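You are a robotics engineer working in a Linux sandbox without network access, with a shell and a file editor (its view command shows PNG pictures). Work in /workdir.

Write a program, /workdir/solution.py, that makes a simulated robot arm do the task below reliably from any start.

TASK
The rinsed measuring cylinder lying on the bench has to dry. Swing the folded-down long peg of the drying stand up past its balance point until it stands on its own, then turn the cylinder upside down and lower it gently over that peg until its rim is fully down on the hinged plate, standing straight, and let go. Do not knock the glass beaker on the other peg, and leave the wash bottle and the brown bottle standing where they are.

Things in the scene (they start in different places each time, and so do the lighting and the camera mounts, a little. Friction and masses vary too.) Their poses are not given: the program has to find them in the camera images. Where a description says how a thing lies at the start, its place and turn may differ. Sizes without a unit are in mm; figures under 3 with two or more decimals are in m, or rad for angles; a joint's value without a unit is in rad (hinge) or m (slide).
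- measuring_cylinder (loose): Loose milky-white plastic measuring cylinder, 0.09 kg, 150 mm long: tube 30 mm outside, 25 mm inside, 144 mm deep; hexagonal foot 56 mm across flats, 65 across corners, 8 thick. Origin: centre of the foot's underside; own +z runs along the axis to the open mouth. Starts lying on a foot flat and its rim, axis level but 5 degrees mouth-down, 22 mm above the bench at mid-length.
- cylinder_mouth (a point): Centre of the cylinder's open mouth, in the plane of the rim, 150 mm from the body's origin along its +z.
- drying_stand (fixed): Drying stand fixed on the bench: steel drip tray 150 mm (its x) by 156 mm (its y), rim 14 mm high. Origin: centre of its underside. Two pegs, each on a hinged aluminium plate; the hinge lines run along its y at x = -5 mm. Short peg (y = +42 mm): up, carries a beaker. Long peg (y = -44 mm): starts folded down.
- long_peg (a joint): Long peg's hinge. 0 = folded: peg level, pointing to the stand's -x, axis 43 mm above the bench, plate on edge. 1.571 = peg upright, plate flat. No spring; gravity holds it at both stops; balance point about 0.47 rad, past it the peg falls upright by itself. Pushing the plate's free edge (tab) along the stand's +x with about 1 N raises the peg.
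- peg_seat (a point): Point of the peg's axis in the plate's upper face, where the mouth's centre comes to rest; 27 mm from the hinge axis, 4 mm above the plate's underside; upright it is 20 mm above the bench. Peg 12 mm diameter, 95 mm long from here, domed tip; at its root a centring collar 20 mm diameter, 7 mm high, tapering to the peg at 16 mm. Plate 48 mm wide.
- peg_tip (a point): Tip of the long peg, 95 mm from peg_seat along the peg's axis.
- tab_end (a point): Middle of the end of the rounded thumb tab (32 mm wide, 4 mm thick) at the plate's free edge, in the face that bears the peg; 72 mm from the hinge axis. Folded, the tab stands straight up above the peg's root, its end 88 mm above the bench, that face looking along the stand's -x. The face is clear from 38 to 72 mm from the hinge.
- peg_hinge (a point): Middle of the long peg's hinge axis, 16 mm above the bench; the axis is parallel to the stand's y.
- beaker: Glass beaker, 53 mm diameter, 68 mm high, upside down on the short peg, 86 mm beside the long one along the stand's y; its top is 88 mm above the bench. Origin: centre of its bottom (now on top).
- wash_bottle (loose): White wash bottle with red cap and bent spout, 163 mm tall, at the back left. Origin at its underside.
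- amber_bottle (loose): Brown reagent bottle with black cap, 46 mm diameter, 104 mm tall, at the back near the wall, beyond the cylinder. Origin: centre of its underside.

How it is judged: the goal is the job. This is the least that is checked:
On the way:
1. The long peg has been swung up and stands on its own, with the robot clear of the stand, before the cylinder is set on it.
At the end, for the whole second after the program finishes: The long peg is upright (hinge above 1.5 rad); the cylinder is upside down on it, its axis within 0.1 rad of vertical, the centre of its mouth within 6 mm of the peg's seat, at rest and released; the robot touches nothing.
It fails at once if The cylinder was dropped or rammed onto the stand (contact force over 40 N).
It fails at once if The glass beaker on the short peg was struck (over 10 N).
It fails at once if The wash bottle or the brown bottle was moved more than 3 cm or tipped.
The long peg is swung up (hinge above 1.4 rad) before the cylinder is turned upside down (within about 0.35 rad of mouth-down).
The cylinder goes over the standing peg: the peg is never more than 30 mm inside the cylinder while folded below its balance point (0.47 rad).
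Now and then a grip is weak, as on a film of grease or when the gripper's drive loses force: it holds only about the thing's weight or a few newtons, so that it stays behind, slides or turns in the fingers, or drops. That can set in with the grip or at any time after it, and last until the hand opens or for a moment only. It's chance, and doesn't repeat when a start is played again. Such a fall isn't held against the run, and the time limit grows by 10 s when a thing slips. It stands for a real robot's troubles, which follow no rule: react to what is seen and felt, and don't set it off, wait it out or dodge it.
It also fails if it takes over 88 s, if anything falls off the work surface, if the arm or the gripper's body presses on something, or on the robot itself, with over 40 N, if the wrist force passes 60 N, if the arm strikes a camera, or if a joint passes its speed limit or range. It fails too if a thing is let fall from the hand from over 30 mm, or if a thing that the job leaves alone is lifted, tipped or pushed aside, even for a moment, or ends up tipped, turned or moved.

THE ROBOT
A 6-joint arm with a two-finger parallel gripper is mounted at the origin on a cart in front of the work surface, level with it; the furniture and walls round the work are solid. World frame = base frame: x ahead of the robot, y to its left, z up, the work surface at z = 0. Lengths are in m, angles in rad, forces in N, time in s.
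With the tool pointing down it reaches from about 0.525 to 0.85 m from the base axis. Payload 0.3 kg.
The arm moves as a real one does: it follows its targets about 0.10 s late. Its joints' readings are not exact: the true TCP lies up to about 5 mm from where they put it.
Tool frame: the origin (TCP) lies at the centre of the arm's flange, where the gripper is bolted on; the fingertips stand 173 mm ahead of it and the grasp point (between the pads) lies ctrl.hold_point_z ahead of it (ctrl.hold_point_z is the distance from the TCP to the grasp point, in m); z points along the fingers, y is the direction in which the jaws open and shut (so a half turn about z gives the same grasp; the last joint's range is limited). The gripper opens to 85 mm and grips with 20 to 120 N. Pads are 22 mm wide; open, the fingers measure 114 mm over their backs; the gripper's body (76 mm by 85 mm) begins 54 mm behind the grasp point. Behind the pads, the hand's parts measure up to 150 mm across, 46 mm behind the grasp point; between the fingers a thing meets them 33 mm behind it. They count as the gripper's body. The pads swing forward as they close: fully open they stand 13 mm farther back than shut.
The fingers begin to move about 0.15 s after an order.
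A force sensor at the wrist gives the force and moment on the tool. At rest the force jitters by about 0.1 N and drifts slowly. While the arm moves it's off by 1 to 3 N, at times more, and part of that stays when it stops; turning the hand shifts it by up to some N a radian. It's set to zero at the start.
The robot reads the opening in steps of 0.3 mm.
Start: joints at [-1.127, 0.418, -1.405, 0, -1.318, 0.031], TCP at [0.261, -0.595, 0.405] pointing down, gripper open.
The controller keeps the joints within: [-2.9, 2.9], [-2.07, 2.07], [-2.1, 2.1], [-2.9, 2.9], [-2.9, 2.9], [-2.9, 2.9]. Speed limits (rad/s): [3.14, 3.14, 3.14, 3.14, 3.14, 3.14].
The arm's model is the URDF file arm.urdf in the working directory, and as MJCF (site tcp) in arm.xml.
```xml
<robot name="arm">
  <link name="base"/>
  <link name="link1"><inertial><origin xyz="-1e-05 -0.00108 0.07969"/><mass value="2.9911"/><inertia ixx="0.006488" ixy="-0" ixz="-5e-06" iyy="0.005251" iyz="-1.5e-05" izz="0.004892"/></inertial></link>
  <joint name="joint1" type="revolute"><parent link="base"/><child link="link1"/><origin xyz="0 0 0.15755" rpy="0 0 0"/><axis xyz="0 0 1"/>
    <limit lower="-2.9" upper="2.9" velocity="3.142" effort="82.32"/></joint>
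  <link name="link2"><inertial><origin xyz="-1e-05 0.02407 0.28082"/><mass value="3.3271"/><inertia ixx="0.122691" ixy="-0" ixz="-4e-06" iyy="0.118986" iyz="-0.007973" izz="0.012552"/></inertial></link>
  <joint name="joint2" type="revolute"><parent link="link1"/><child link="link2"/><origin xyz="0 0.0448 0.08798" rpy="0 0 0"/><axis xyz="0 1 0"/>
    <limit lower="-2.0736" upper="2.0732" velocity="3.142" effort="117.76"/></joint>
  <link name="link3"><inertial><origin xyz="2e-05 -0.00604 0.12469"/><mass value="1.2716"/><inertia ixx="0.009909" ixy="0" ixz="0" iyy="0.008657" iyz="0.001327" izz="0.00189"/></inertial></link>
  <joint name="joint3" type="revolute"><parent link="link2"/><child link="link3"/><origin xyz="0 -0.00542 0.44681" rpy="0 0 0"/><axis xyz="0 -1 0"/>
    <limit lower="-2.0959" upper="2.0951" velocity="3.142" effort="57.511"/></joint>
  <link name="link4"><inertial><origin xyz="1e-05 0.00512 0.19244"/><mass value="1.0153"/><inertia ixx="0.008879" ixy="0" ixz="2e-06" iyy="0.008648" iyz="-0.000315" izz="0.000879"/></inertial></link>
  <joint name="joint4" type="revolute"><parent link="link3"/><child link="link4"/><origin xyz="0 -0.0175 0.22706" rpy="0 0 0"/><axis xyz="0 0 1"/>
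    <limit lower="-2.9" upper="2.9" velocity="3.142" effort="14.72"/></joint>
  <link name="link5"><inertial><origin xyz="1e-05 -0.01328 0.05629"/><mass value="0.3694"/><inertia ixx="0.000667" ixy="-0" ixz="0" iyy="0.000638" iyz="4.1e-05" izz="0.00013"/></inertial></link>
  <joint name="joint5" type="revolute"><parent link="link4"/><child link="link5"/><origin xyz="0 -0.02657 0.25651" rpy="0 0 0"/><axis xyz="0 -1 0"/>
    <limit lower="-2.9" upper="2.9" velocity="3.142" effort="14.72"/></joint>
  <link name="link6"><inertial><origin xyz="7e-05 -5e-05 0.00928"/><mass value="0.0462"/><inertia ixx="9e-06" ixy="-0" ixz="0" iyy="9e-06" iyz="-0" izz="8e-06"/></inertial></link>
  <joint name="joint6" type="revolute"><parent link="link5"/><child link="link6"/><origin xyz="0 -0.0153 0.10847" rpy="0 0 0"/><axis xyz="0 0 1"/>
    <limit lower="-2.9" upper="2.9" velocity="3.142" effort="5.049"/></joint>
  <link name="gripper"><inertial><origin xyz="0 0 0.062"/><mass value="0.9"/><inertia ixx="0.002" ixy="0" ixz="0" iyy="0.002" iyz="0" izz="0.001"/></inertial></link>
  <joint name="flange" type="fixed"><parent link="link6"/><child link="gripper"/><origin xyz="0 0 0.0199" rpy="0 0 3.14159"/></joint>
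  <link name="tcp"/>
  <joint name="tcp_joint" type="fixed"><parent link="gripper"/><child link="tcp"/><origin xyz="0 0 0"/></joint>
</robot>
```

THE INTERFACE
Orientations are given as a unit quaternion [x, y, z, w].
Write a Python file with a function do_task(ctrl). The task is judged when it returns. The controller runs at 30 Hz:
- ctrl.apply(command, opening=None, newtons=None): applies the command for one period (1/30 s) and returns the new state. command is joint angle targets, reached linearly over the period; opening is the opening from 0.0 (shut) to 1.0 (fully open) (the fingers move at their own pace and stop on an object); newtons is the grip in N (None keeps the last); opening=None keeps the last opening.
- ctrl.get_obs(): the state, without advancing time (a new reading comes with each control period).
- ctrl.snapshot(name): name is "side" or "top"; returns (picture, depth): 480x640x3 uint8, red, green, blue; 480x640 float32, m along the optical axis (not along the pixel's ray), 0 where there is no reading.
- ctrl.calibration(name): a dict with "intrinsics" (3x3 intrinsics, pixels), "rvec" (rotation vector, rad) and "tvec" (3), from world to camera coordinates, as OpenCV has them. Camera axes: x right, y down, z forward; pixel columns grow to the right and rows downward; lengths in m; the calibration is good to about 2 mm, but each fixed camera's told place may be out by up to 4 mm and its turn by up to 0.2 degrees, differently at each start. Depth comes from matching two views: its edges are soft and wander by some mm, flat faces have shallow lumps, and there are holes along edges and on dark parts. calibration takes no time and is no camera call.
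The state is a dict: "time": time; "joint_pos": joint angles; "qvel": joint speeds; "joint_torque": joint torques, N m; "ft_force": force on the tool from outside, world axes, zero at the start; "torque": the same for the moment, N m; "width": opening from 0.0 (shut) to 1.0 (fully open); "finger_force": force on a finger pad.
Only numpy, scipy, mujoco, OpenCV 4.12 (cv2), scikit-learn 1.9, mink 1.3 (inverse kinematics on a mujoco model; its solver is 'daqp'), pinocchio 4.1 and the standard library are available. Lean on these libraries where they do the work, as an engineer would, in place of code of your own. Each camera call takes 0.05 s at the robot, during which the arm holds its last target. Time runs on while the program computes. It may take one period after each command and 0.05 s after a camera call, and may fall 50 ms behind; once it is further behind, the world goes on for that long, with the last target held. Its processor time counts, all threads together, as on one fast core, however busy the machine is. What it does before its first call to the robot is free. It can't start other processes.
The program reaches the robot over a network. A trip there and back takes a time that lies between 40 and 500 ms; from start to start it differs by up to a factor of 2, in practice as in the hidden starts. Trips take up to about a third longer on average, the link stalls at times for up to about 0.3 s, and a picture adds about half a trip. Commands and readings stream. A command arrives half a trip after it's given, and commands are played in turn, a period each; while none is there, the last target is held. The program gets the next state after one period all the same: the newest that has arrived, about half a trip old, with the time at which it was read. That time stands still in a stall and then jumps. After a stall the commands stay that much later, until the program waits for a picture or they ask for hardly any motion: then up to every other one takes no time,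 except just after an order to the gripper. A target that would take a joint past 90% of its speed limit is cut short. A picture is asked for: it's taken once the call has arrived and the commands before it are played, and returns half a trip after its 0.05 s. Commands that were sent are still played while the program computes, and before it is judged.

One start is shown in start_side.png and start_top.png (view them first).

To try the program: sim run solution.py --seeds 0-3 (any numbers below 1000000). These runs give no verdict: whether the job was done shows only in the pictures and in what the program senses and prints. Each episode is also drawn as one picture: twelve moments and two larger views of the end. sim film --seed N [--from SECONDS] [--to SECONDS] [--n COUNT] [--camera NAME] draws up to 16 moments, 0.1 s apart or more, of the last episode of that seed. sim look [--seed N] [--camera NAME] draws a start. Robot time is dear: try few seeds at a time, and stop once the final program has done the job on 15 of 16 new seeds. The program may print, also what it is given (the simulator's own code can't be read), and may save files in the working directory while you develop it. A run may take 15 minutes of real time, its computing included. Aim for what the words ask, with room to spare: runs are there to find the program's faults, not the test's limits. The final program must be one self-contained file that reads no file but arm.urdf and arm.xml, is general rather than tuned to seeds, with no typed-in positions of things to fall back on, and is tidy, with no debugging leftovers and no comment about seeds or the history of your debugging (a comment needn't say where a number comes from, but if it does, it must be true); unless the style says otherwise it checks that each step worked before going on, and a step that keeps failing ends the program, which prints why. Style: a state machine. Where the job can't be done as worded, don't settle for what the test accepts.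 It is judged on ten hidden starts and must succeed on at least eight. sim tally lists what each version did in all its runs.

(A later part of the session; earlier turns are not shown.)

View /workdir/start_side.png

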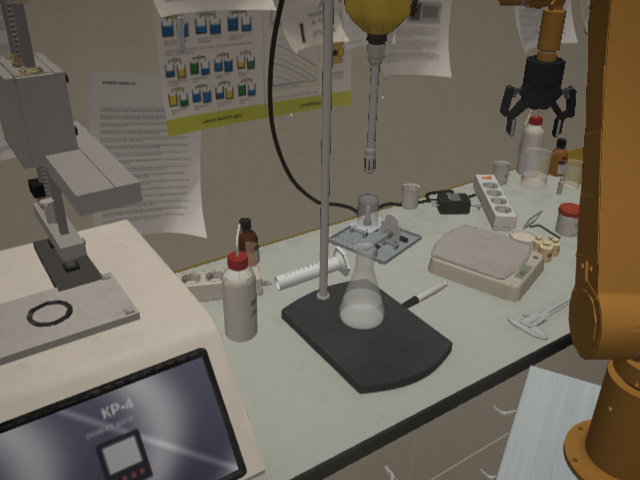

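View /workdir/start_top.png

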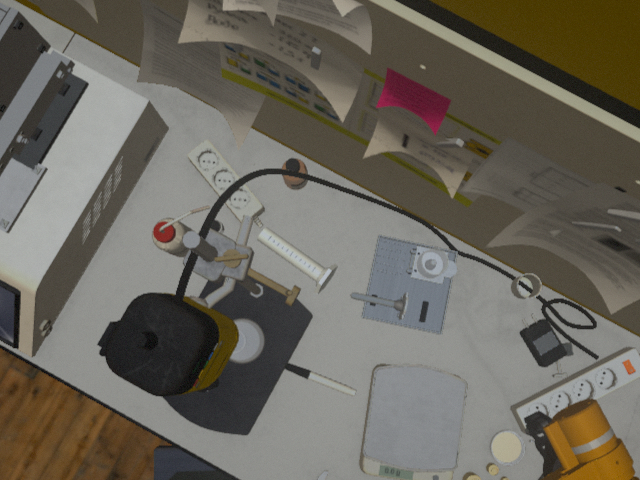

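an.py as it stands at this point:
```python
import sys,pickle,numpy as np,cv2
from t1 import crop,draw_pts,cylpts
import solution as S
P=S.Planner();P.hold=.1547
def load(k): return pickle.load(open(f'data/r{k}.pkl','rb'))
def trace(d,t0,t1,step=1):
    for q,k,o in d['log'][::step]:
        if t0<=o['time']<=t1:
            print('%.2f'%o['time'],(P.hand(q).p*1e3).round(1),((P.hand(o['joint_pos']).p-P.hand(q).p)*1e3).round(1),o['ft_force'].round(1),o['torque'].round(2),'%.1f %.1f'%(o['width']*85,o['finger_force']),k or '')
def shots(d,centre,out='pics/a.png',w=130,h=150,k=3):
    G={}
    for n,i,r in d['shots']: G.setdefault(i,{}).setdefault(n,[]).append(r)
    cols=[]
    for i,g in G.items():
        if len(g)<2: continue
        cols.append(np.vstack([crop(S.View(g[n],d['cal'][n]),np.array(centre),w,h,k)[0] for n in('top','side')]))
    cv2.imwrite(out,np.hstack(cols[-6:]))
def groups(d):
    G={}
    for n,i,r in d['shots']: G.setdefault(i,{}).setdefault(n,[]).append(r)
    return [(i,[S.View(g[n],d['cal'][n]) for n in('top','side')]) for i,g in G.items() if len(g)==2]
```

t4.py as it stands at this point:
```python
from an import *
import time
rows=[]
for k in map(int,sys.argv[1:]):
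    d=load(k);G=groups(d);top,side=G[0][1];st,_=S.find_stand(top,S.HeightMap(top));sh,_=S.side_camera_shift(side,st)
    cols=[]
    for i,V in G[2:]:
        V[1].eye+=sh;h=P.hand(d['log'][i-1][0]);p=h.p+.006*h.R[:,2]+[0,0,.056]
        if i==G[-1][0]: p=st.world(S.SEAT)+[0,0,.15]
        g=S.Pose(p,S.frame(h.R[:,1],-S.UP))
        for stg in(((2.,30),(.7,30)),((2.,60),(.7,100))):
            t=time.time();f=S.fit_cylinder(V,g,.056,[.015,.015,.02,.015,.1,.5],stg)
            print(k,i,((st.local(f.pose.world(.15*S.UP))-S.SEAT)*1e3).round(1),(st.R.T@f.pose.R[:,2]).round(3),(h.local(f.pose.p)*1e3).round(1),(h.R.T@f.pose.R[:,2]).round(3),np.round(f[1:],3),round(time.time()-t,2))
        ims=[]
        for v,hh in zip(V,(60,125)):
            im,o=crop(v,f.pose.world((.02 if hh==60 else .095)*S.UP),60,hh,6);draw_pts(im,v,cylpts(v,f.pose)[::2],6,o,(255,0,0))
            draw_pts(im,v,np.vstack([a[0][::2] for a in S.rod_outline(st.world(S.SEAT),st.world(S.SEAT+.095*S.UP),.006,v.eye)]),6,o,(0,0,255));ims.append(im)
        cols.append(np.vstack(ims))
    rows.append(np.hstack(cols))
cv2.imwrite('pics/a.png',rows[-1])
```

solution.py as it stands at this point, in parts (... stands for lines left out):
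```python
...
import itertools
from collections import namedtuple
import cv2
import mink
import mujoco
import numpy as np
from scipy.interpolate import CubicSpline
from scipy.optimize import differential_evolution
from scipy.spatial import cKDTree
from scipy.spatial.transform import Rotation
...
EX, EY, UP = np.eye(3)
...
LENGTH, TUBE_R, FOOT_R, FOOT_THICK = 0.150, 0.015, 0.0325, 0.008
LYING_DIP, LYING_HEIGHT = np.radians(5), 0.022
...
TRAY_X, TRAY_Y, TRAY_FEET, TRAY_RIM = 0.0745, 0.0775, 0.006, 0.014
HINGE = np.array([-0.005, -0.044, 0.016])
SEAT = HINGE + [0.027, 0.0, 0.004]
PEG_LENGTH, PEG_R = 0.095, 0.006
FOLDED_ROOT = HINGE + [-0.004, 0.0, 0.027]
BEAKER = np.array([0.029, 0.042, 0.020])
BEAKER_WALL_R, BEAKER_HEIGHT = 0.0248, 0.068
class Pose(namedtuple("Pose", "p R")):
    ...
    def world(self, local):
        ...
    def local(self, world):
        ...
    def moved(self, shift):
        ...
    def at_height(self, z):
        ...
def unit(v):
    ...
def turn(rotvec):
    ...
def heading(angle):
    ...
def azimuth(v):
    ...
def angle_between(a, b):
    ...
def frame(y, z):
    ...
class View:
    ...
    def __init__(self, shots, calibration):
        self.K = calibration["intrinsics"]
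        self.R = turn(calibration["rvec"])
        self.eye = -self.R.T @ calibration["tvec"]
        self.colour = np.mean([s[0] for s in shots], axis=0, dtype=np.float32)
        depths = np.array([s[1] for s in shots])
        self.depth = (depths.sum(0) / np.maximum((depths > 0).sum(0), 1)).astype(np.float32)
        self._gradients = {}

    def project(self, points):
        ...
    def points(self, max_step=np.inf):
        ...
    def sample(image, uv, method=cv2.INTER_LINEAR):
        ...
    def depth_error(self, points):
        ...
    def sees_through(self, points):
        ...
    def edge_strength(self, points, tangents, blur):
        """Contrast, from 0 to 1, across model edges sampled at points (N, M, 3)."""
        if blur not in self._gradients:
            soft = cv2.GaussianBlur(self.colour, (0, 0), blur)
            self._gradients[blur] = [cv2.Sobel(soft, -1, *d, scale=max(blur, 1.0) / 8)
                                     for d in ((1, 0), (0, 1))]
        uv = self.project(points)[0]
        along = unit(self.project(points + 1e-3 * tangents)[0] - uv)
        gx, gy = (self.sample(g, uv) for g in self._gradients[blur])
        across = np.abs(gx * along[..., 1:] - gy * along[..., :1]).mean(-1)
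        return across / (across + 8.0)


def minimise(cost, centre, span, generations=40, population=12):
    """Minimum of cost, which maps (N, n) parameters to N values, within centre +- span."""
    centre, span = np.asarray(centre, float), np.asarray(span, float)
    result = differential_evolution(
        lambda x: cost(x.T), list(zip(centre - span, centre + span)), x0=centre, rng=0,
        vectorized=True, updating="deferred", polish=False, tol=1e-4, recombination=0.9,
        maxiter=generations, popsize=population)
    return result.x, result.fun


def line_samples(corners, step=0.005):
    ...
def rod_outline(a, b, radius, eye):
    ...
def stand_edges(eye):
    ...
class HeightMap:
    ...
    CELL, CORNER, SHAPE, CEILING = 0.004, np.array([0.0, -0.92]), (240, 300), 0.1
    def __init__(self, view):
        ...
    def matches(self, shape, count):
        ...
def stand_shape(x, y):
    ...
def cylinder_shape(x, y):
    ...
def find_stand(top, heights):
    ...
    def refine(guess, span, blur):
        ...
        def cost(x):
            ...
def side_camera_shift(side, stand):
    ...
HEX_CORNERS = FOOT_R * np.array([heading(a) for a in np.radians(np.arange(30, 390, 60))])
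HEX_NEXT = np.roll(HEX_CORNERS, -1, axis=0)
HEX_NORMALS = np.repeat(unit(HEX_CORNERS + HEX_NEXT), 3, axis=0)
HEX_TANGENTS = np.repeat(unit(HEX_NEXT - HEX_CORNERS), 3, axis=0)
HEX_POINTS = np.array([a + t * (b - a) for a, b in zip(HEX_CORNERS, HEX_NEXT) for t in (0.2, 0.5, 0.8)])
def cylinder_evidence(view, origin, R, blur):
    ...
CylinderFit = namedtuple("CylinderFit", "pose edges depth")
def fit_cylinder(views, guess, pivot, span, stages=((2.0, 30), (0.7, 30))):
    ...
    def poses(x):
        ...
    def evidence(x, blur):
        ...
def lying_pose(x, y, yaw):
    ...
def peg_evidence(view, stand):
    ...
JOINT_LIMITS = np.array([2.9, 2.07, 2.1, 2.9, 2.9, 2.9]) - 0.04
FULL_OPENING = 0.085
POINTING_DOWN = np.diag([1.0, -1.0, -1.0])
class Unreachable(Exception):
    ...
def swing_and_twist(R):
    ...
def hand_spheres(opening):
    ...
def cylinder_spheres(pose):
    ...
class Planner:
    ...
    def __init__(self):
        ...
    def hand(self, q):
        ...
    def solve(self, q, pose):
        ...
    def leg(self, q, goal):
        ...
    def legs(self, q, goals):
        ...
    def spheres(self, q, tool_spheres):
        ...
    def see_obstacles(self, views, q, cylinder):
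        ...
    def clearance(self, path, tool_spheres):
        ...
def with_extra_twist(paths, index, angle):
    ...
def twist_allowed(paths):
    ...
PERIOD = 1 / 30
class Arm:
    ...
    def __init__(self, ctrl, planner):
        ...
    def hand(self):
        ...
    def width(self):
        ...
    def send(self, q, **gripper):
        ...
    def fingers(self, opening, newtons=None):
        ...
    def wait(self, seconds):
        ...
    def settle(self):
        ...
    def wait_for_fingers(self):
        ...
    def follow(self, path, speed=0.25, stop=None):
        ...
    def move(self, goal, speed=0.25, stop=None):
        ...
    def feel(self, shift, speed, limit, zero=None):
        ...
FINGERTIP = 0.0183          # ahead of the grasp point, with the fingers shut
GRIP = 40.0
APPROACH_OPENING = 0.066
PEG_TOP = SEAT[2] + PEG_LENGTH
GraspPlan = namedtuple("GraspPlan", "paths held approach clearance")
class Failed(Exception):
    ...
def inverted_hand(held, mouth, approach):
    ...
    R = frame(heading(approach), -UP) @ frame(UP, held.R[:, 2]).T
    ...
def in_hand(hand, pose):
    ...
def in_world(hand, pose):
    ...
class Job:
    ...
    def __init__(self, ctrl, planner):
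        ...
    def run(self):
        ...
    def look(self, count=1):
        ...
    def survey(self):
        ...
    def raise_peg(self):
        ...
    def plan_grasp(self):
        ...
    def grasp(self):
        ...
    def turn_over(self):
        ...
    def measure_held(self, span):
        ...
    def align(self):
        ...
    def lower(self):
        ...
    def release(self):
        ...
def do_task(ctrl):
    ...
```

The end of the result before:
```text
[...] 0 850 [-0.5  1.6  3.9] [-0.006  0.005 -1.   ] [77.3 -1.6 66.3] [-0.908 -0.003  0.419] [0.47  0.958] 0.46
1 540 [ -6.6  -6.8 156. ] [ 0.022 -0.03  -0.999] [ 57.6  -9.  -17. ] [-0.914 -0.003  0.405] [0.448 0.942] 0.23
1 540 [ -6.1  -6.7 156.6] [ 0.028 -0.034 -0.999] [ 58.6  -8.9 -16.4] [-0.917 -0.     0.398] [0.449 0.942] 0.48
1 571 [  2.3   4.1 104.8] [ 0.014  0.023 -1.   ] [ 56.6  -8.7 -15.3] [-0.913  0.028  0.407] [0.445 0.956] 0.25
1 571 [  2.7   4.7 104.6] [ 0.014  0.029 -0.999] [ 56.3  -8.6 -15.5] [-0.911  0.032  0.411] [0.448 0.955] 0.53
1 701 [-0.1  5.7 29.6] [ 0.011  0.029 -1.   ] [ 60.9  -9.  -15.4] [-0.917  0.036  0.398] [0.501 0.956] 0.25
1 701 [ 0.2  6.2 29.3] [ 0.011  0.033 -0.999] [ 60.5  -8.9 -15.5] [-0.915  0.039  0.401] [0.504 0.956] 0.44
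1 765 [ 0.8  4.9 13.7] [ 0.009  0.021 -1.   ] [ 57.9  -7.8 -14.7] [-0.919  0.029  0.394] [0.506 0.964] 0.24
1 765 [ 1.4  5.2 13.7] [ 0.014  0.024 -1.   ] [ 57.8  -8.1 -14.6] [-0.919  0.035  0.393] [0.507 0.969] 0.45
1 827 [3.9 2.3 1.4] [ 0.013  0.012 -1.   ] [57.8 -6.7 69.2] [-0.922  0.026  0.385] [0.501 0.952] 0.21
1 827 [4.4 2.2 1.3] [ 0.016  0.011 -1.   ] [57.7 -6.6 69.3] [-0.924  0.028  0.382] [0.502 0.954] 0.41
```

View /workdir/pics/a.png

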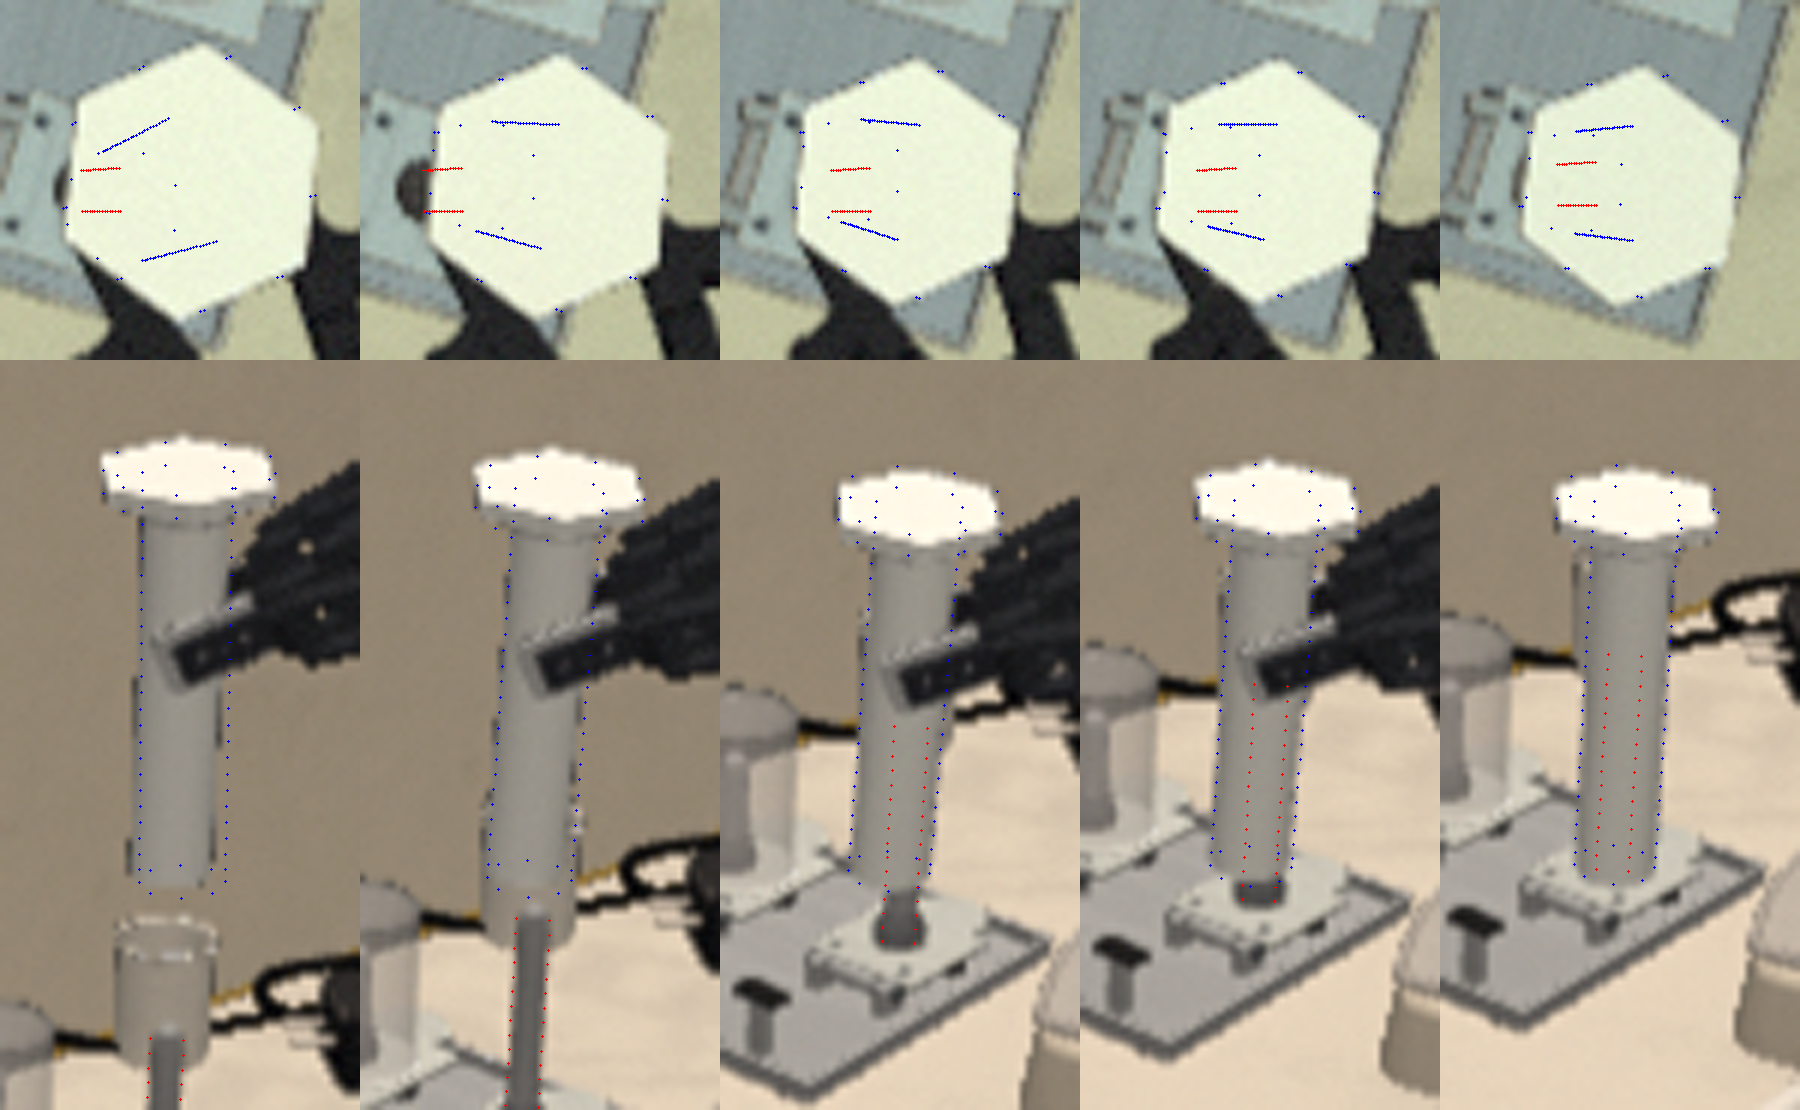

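```bash
cd /workdir; python - <<'E'
s=open('part1.py').read()
s=s.replace("""        self._gradients = {}

""","""        self.change = np.zeros(self.depth.shape, np.float32)
        self._gradients = {}

    def compare_with(self, earlier):
        \"\"\"Mark what differs from an earlier view, which outlines things of faint contrast.\"\"\"
        difference = np.linalg.norm(cv2.GaussianBlur(self.colour - earlier.colour, (0, 0), 0.5), axis=2)
        self.change = np.clip((difference - 4.0) / 8.0, 0.0, 1.0)

""")
s=s.replace("soft = cv2.GaussianBlur(self.colour, (0, 0), blur)","soft = cv2.GaussianBlur(np.dstack([self.colour, 100 * self.change]), (0, 0), blur)")
s=s.replace("along[..., :1]).mean(-1)","along[..., :1]).sum(-1) / 3")
open('part1.py','w').write(s)
s=open('t4.py').read()
s=s.replace("V[1].eye+=sh;","V[1].eye+=sh;V[0].compare_with(top);V[1].compare_with(side);")
s=s.replace("g=S.Pose(p,S.frame(h.R[:,1],-S.UP))","y=h.R[:,1];g=S.Pose(p,S.frame(y,-S.UP+y*y[2]))").replace(".02,.015,.1,.5]",".02,1e-4,.1,.5]")
s=s.replace("        cols.append(np.vstack(ims))","        v.colour=np.dstack([v.change*200]*3);ims.append(crop(v,f.pose.world(.095*S.UP),60,100,6)[0]);cols.append(np.vstack(ims))")
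open('t4.py','w').write(s)
E
cat part1.py part2.py > solution.py;OMP_NUM_THREADS=1 python t4.py 1 0; python -c "
from an import *
trace(load(0),27,30,2)"
```

View /workdir/pics/a.png

```text
1 540 [ -7.9  -4.  156.4] [ 0.015 -0.017 -1.   ] [ 58.4  -8.6 -16.4] [-0.908  0.     0.418] [0.528 0.95 ] 0.28
1 540 [ -7.8  -4.  156.4] [ 0.015 -0.017 -1.   ] [ 58.4  -8.5 -16.4] [-0.909  0.     0.418] [0.53 0.95] 0.4
1 571 [ -1.6   3.3 104.1] [-0.016  0.016 -1.   ] [ 56.   -8.  -15.2] [-0.907  0.     0.42 ] [0.512 0.939] 0.28
1 571 [ -1.6   3.4 104.1] [-0.017  0.016 -1.   ] [ 55.9  -7.9 -15.2] [-0.907  0.     0.421] [0.513 0.94 ] 0.51
1 701 [-1.2  2.7 25.4] [-0.01  -0.001 -1.   ] [ 57.   -6.4 -13.9] [-0.921  0.     0.39 ] [0.512 0.948] 0.29
1 701 [-1.2  2.7 25.5] [-0.01  -0.001 -1.   ] [ 57.1  -6.4 -14. ] [-0.921  0.     0.39 ] [0.513 0.948] 0.5
1 765 [-2.6  3.5  9.8] [-0.019  0.009 -1.   ] [ 54.1  -6.9 -13.4] [-0.915 -0.     0.402] [0.517 0.964] 0.38
1 765 [-2.2  3.5  9.2] [-0.016  0.006 -1.   ] [ 53.7  -6.6 -12.8] [-0.917  0.     0.398] [0.515 0.972] 0.48
1 827 [ 1.   0.7 -4.9] [-0.009 -0.003 -1.   ] [52.  -6.  71.8] [-0.921 -0.     0.388] [0.533 0.994] 0.29
1 827 [ 1.2  0.5 -4.7] [-0.011 -0.    -1.   ] [52.  -5.9 71.1] [-0.92  -0.     0.391] [0.538 0.989] 0.45
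0 542 [ -4.6   4.1 161. ] [ 0.006 -0.009 -1.   ] [ 63.8  -1.7 -15.5] [-0.91  -0.     0.414] [0.538 0.946] 0.26
0 542 [ -4.6   4.1 161.1] [ 0.006 -0.009 -1.   ] [ 64.   -1.8 -15.6] [-0.91   0.     0.414] [0.537 0.949] 0.49
0 573 [ -0.6   0.2 106.6] [-0.005 -0.001 -1.   ] [ 63.8  -2.3 -15.5] [-0.91  -0.     0.415] [0.535 0.952] 0.29
0 573 [ -0.3   0.9 103.9] [-0.005 -0.002 -1.   ] [ 61.5  -1.6 -13.9] [-0.91  -0.     0.415] [0.544 0.94 ] 0.37
0 703 [-1.2  2.9 21.2] [-0.007  0.014 -1.   ] [ 60.5  -2.  -13.7] [-0.904 -0.     0.427] [0.547 0.978] 0.27
0 703 [-0.1  1.3 23.3] [-0.002  0.006 -1.   ] [ 62.2  -1.9 -15. ] [-0.908 -0.     0.418] [0.556 0.957] 0.47
0 788 [-0.9  2.2  5.1] [-0.003  0.008 -1.   ] [ 63.8  -2.2 -14.9] [-0.907  0.     0.42 ] [0.559 0.931] 0.31
0 788 [-1.   1.5  5.3] [ 0.001  0.001 -1.   ] [ 64.3  -2.6 -14.4] [-0.911 -0.     0.413] [0.556 0.937] 0.43
0 850 [-0.2  1.8  3.9] [-0.003  0.007 -1.   ] [77.3 -1.8 66.2] [-0.908  0.     0.419] [0.545 0.957] 0.35
0 850 [-0.3  1.9  3.8] [-0.003  0.008 -1.   ] [77.2 -1.7 66.3] [-0.907 -0.     0.42 ] [0.546 0.957] 0.53
27.14 [ 445.2 -492.   129.8] [-0.   0.1  0.3] [-1.  -0.7 -1.7] [-0.26  0.74  0.  ] 27.5 43.4 
27.21 [ 445.2 -492.   129. ] [-0.1  0.1  1.1] [-1.1 -0.7 -1.7] [-0.26  0.73 -0.  ] 27.5 43.4 
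27.27 [ 445.2 -492.   128.2] [-0.   0.1  1.9] [-0.9 -0.7 -1.6] [-0.26  0.74 -0.  ] 27.5 43.4 
27.34 [ 445.2 -492.   127.4] [-0.   0.1  2.8] [-0.9 -0.6 -1.6] [-0.26  0.74  0.  ] 27.5 43.4 
27.41 [ 445.2 -492.   126.6] [-0.   0.1  3.5] [-0.9 -0.7 -1.5] [-0.26  0.74  0.  ] 27.5 43.4 
27.48 [ 445.2 -492.   125.8] [-0.1 -0.   3.9] [-1.3 -0.2 -1.4] [-0.25  0.74  0.02] 27.5 43.4 
27.54 [ 445.2 -492.   125. ] [ 0.  -0.1  3.9] [-0.6 -0.4 -1.5] [-0.25  0.73  0.01] 27.5 43.4 
27.61 [ 445.2 -492.   124.2] [0.  0.  3.6] [-0.8 -0.2 -1.3] [-0.25  0.74  0.01] 27.5 43.4 
27.68 [ 445.2 -492.   123.4] [0.  0.  3.5] [-1.  -0.2 -1.9] [-0.26  0.74  0.01] 27.5 43.4 
27.74 [ 445.2 -492.   122.6] [0.1 0.1 3.3] [-0.9 -0.5 -1.6] [-0.26  0.74  0.  ] 27.5 43.4 
27.81 [ 445.2 -492.   121.8] [0.1 0.1 3.2] [-0.8 -0.4 -1.4] [-0.26  0.74  0.01] 27.5 43.4 
27.88 [ 445.2 -492.   121. ] [0.  0.2 3.1] [-1.  -0.5 -1.5] [-0.25  0.74  0.02] 27.5 43.4 
27.94 [ 445.2 -492.   120.2] [0.1 0.2 3. ] [-1.1 -0.6 -1.5] [-0.26  0.74  0.02] 27.5 43.4 
28.01 [ 445.2 -492.   119.4] [0.  0.2 3. ] [-0.9 -0.4 -1.5] [-0.25  0.73  0.01] 27.5 43.4 
28.07 [ 445.2 -492.   118.6] [0.1 0.2 3. ] [-0.8 -0.3 -1.2] [-0.25  0.74  0.01] 27.5 43.4 
28.14 [ 445.2 -492.   117.8] [0.1 0.3 3. ] [-0.5  0.  -1.8] [-0.25  0.74  0.01] 27.5 43.4 
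28.21 [ 445.2 -492.   117. ] [0.1 0.3 3. ] [-1.2 -0.1 -1.4] [-0.26  0.75  0.01] 27.5 43.3 
28.27 [ 445.2 -492.   116.2] [-0.   0.2  3. ] [-1.7 -0.6 -1.2] [-0.26  0.76  0.01] 27.5 43.4 
28.34 [ 445.2 -492.   115.4] [-0.2  0.1  3. ] [-1.4 -0.3 -0.8] [-0.26  0.76  0.01] 27.5 43.4 
28.41 [ 445.2 -492.   114.6] [-0.4 -0.   3. ] [-1.6 -0.7 -0.9] [-0.26  0.84  0.02] 27.5 43.5 
28.48 [ 445.2 -492.   114.1] [-0.5 -0.   2.6] [-1.7 -1.  -1.4] [-0.3   0.86 -0.01] 27.5 43.5 
28.54 [ 445.2 -492.   113.8] [-0.5 -0.   2. ] [-1.6 -1.  -1.4] [-0.3   0.87  0.01] 27.5 43.4 
28.61 [ 445.2 -492.   113.5] [-0.4 -0.   1.5] [-1.8 -0.9 -1.5] [-0.31  0.9  -0.  ] 27.5 43.4 
28.68 [ 445.2 -492.   113.3] [-0.5  0.1  0.9] [-1.8 -0.7 -1. ] [-0.32  0.91  0.  ] 27.5 43.5 
28.74 [ 445.2 -492.   113. ] [-0.5  0.1  0.7] [-2.1 -0.5 -1.1] [-0.32  0.92  0.01] 27.5 43.5 
28.81 [ 445.2 -492.   112.7] [-0.4  0.1  0.7] [-2.  -0.5 -1. ] [-0.31  0.92  0.01] 27.5 43.5 
28.88 [ 445.2 -492.   112.5] [-0.4  0.1  0.7] [-2.4 -0.6 -1.2] [-0.32  0.93  0.01] 27.5 43.5 
28.94 [ 445.2 -492.   112.2] [-0.4  0.1  0.8] [-2.1 -0.6 -0.8] [-0.32  0.92  0.01] 27.5 43.5 
29.01 [ 445.2 -492.   111.9] [-0.4  0.1  0.8] [-2.1 -0.7 -0.9] [-0.32  0.93  0.01] 27.5 43.5 
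29.07 [ 445.2 -492.   111.7] [-0.4  0.1  0.8] [-2.1 -0.9 -1. ] [-0.32  0.93  0.01] 27.5 43.5 
29.14 [ 445.2 -492.   111.4] [-0.4  0.2  0.8] [-2.2 -1.1 -0.9] [-0.32  0.94  0.  ] 27.5 43.5 
29.21 [ 445.2 -492.   111.1] [-0.4  0.2  0.7] [-2.4 -1.2 -1.1] [-0.33  0.95 -0.  ] 27.5 43.5 
29.27 [ 445.2 -492.   110.9] [-0.4  0.2  0.7] [-2.4 -1.  -1.1] [-0.33  0.95  0.01] 27.5 43.5 
29.34 [ 445.2 -492.   110.6] [-0.4  0.2  0.7] [-2.4 -0.8 -0.9] [-0.33  0.95  0.01] 27.5 43.5 
29.41 [ 445.2 -492.   110.3] [-0.4  0.2  0.7] [-2.5 -1.2 -0.9] [-0.33  0.96  0.  ] 27.5 43.5 
29.48 [ 445.2 -492.   110.1] [-0.4  0.2  0.9] [-2.5 -0.6  0. ] [-0.23  0.81  0.06] 27.5 43.6 
29.54 [ 445.2 -492.   109.8] [-0.3  0.2  1.1] [-3.1 -0.1  1.1] [-0.11  0.69  0.13] 27.5 43.7 
29.61 [ 445.2 -492.   109.5] [-0.3  0.2  1.3] [-3.2  0.1  2.1] [-0.02  0.57  0.18] 27.5 43.8 
29.68 [ 445.2 -492.   109.3] [-0.2  0.2  1.6] [-3.5  0.3  3.4] [0.09 0.41 0.24] 27.5 43.8 
29.74 [ 445.2 -492.   110.8] [-0.2  0.1 -0. ] [-3.5  0.7  4.9] [0.19 0.25 0.28] 27.5 43.9
```

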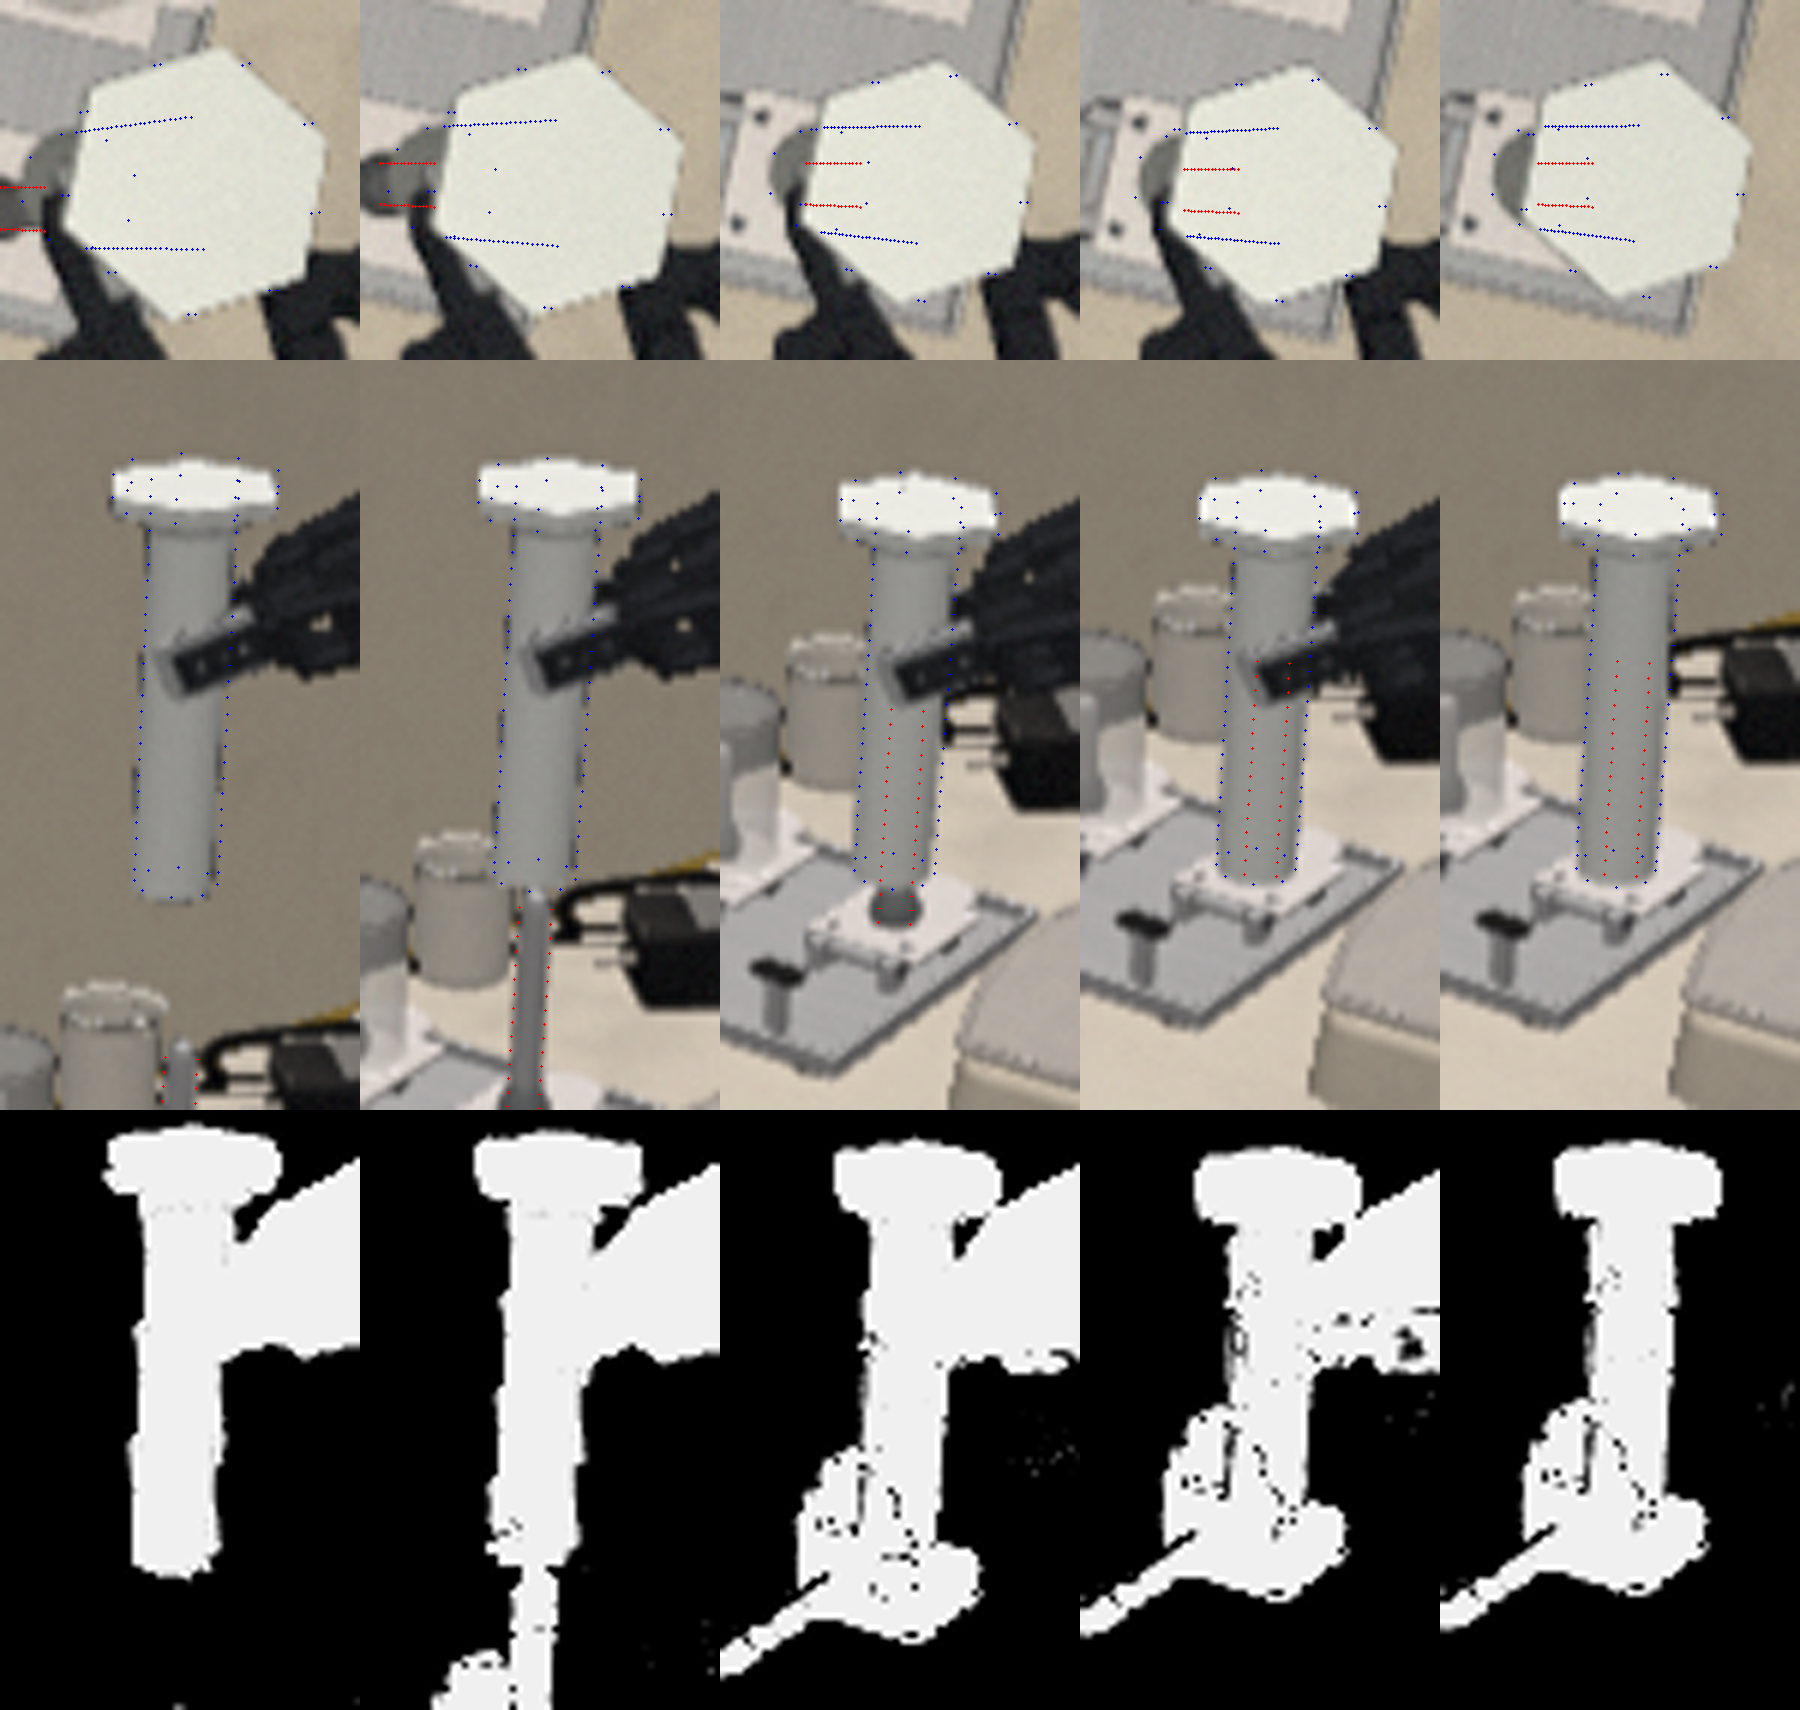

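```bash
cd /workdir; python - <<'E'
s=open('part1.py').read()
a=s.index("        if blur not in self._gradients:");b=s.index("def minimise")
s=s[:a]+'''        if blur not in self._tensors:
            soft = cv2.GaussianBlur(np.dstack([self.colour, 60 * self.change]), (0, 0), blur)
            gx, gy = (cv2.Sobel(soft, -1, *d, scale=max(blur, 1.0) / 8) for d in ((1, 0), (0, 1)))
            mean = np.full((1, 4), 1 / 3)
            xx, xy, yy = (cv2.transform(a * b, mean) for a, b in ((gx, gx), (gx, gy), (gy, gy)))
            reach = 2 * round(2 * blur + 0.5) + 1
            strongest = cv2.dilate(xx + yy, np.ones((reach, reach), np.uint8))
            self._tensors[blur] = np.dstack([xx, xy, yy]) / (np.sqrt(strongest)[..., None] + 4.0) ** 2
        uv = self.project(points)[0]
        u, v = np.moveaxis(unit(self.project(points + 1e-3 * tangents)[0] - uv), -1, 0)
        xx, xy, yy = np.moveaxis(self.sample(self._tensors[blur], uv, cv2.INTER_CUBIC), -1, 0)
        return np.sqrt(np.maximum(xx * v * v - 2 * xy * u * v + yy * u * u, 0.0))


'''+s[b:]
s=s.replace("self._gradients = {}","self._tensors = {}")
open('part1.py','w').write(s)
E
cat part1.py part2.py > solution.py;OMP_NUM_THREADS=1 python t4.py 1 0;cp pics/a.png pics/b.png; OMP_NUM_THREADS=1 python t1.py
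```

```text
1 540 [-10.   -1.8 154.6] [-0.001  0.001 -1.   ] [ 56.6  -8.6 -16.2] [-0.898 -0.     0.439] [0.452 0.95 ] 0.31
1 540 [ -7.9  -4.3 155.6] [ 0.015 -0.017 -1.   ] [ 57.5  -8.7 -16.3] [-0.909  0.     0.418] [0.449 0.951] 0.51
1 571 [ -2.    2.8 103.9] [-0.017  0.016 -1.   ] [ 55.7  -8.5 -15.4] [-0.907  0.     0.421] [0.448 0.936] 0.3
1 571 [ -2.1   2.8 104. ] [-0.017  0.016 -1.   ] [ 55.8  -8.6 -15.4] [-0.907  0.     0.421] [0.45  0.935] 0.47
1 701 [-3.5  2.5 26. ] [-0.017  0.006 -1.   ] [ 57.4  -8.2 -14.4] [-0.917 -0.     0.399] [0.449 0.913] 0.32
1 701 [-3.5  2.3 26.1] [-0.015  0.005 -1.   ] [ 57.6  -8.3 -14.3] [-0.918  0.     0.397] [0.451 0.912] 0.62
1 765 [-3.1  3.4 13.1] [-0.019  0.01  -1.   ] [ 57.3  -7.3 -14.6] [-0.915  0.     0.403] [0.461 0.939] 0.3
1 765 [-2.5  2.5 14.3] [-0.014  0.003 -1.   ] [ 58.4  -7.4 -14.9] [-0.919  0.     0.395] [0.465 0.935] 0.59
1 827 [ 0.7 -0.   0.2] [-0.01  -0.002 -1.   ] [56.6 -6.6 69.2] [-0.921 -0.     0.389] [0.495 0.946] 0.31
1 827 [ 0.7 -0.2 -0.5] [-0.01  -0.002 -1.   ] [55.9 -6.7 69.5] [-0.921  0.     0.389] [0.498 0.942] 0.65
0 542 [ -4.4   5.7 156.7] [ 0.001 -0.001 -1.   ] [ 59.9  -1.  -13.9] [-0.906 -0.     0.422] [0.511 0.916] 0.31
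0 542 [ -5.1   5.3 157.7] [-0.     0.001 -1.   ] [ 60.7  -1.7 -14.6] [-0.905  0.     0.425] [0.502 0.94 ] 0.57
0 573 [  0.2   1.2 101.9] [-0.006  0.001 -1.   ] [ 59.6  -1.1 -13.6] [-0.909  0.     0.418] [0.495 0.929] 0.31
0 573 [  0.3   1.2 100.8] [-0.006  0.001 -1.   ] [ 58.5  -1.  -13.2] [-0.908 -0.     0.418] [0.495 0.937] 0.62
0 703 [ 0.3  2.4 21. ] [-0.003  0.008 -1.   ] [ 60.3  -1.1 -13.8] [-0.907  0.     0.42 ] [0.508 0.932] 0.31
0 703 [ 0.   2.9 21. ] [-0.006  0.012 -1.   ] [ 60.3  -1.1 -13.8] [-0.906 -0.     0.424] [0.508 0.933] 0.55
0 788 [1.2 1.8 0.6] [ 0.001  0.001 -1.   ] [ 59.7  -0.7 -13.1] [-0.911 -0.     0.412] [0.518 0.886] 0.33
0 788 [0.6 2.  2.6] [ 0.001  0.001 -1.   ] [ 61.7  -1.  -13.6] [-0.911  0.     0.413] [0.512 0.901] 0.48
0 850 [0.7 2.1 1.7] [ 0.     0.002 -1.   ] [75.6 -1.  67.8] [-0.91   0.     0.414] [0.521 0.926] 0.3
0 850 [0.9 2.6 1.3] [ 0.002  0.    -1.   ] [75.5 -0.5 68.5] [-0.911 -0.     0.412] [0.525 0.923] 0.5
0 [ 0.5034 -0.4746  0.    ] 0.65 [ 3.6 -2.6  7.6] 0.48 [ 0.585 -0.354  0.031] [0.43 0.97] [-4.4  3.4  0.6] [-0.002  0.003  0.008] [0.41 0.15 0.55]
1 [ 0.5109 -0.4241  0.    ] 0.66 [-0.   1.4 -2.4] 0.55 [ 0.57  -0.306  0.028] [0.48 0.99] [0.1 0.2 2.3] [ 0.003 -0.     0.014] [0.38 0.16 0.61]
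2 [ 0.5371 -0.45    0.    ] 0.62 [-2.6 -4.9  6. ] 0.57 [ 0.531 -0.29   0.027] [0.51 0.99] [-0.1 -0.6  0.1] [-0.003  0.008  0.003] [0.41 0.17 0.56]
3 [ 0.5249 -0.4578  0.    ] 0.64 [-0.9  0.2 -1.1] 0.55 [ 0.56  -0.305  0.028] [0.46 0.96] [-1.4  1.2  1.7] [ 0.007 -0.006 -0.003] [0.34 0.14 0.52]
4 [ 0.5564 -0.4366  0.    ] 0.63 [-4.  -1.3 -1.2] 0.54 [ 0.549 -0.305  0.028] [0.46 1.  ] [-0.2 -0.2  2.1] [-0.     0.     0.001] [0.37 0.17 0.54]
5 [ 0.522  -0.3851  0.    ] 0.63 [-0.7 -1.4  1.7] 0.57 [ 0.611 -0.308  0.029] [0.5  0.97] [ 0.5 -0.2  1.4] [-0.005  0.004  0.009] [0.39 0.17 0.56]
6 [ 0.5215 -0.4511  0.    ] 0.58 [ 0.1 -0.6  1. ] 0.53 [ 0.573 -0.343  0.029] [0.47 0.98] [-1.3  0.   3. ] [ 0.006 -0.007 -0.002] [0.38 0.16 0.51]
7 [ 0.524  -0.4256  0.    ] 0.65 [-1.5 -2.5  3. ] 0.58 [ 0.577 -0.321  0.029] [0.43 1.  ] [-5.6  3.2  1.2] [ 0.003 -0.     0.015] [0.37 0.17 0.53]
8 [ 0.5283 -0.4216  0.    ] 0.61 [-0.2 -0.2  0.1] 0.57 [ 0.595 -0.314  0.028] [0.46 1.  ] [-4.4  4.8  3.4] [ 0.003 -0.004 -0.004] [0.35 0.14 0.54]
9 [ 0.5688 -0.4503  0.    ] 0.6 [ 1.  -2.8  5.5] 0.51 [ 0.587 -0.279  0.031] [0.52 0.98] [ 0.3 -0.7  0.1] [-0.006  0.003 -0.005] [0.35 0.14 0.52]
10 [ 0.5699 -0.4534  0.    ] 0.61 [-1.3 -2.6  3.5] 0.55 [ 0.577 -0.323  0.031] [0.4  0.99] [-5.3  3.3 -1.1] [ 0.005 -0.003  0.001] [0.33 0.15 0.49]
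11 [ 0.5209 -0.4414  0.    ] 0.57 [-13.2  -5.6  -2.1] 0.48 [ 0.541 -0.285  0.028] [0.43 0.99] [-2.6  2.7  0.9] [ 0.007 -0.006  0.012] [0.36 0.16 0.59]
```

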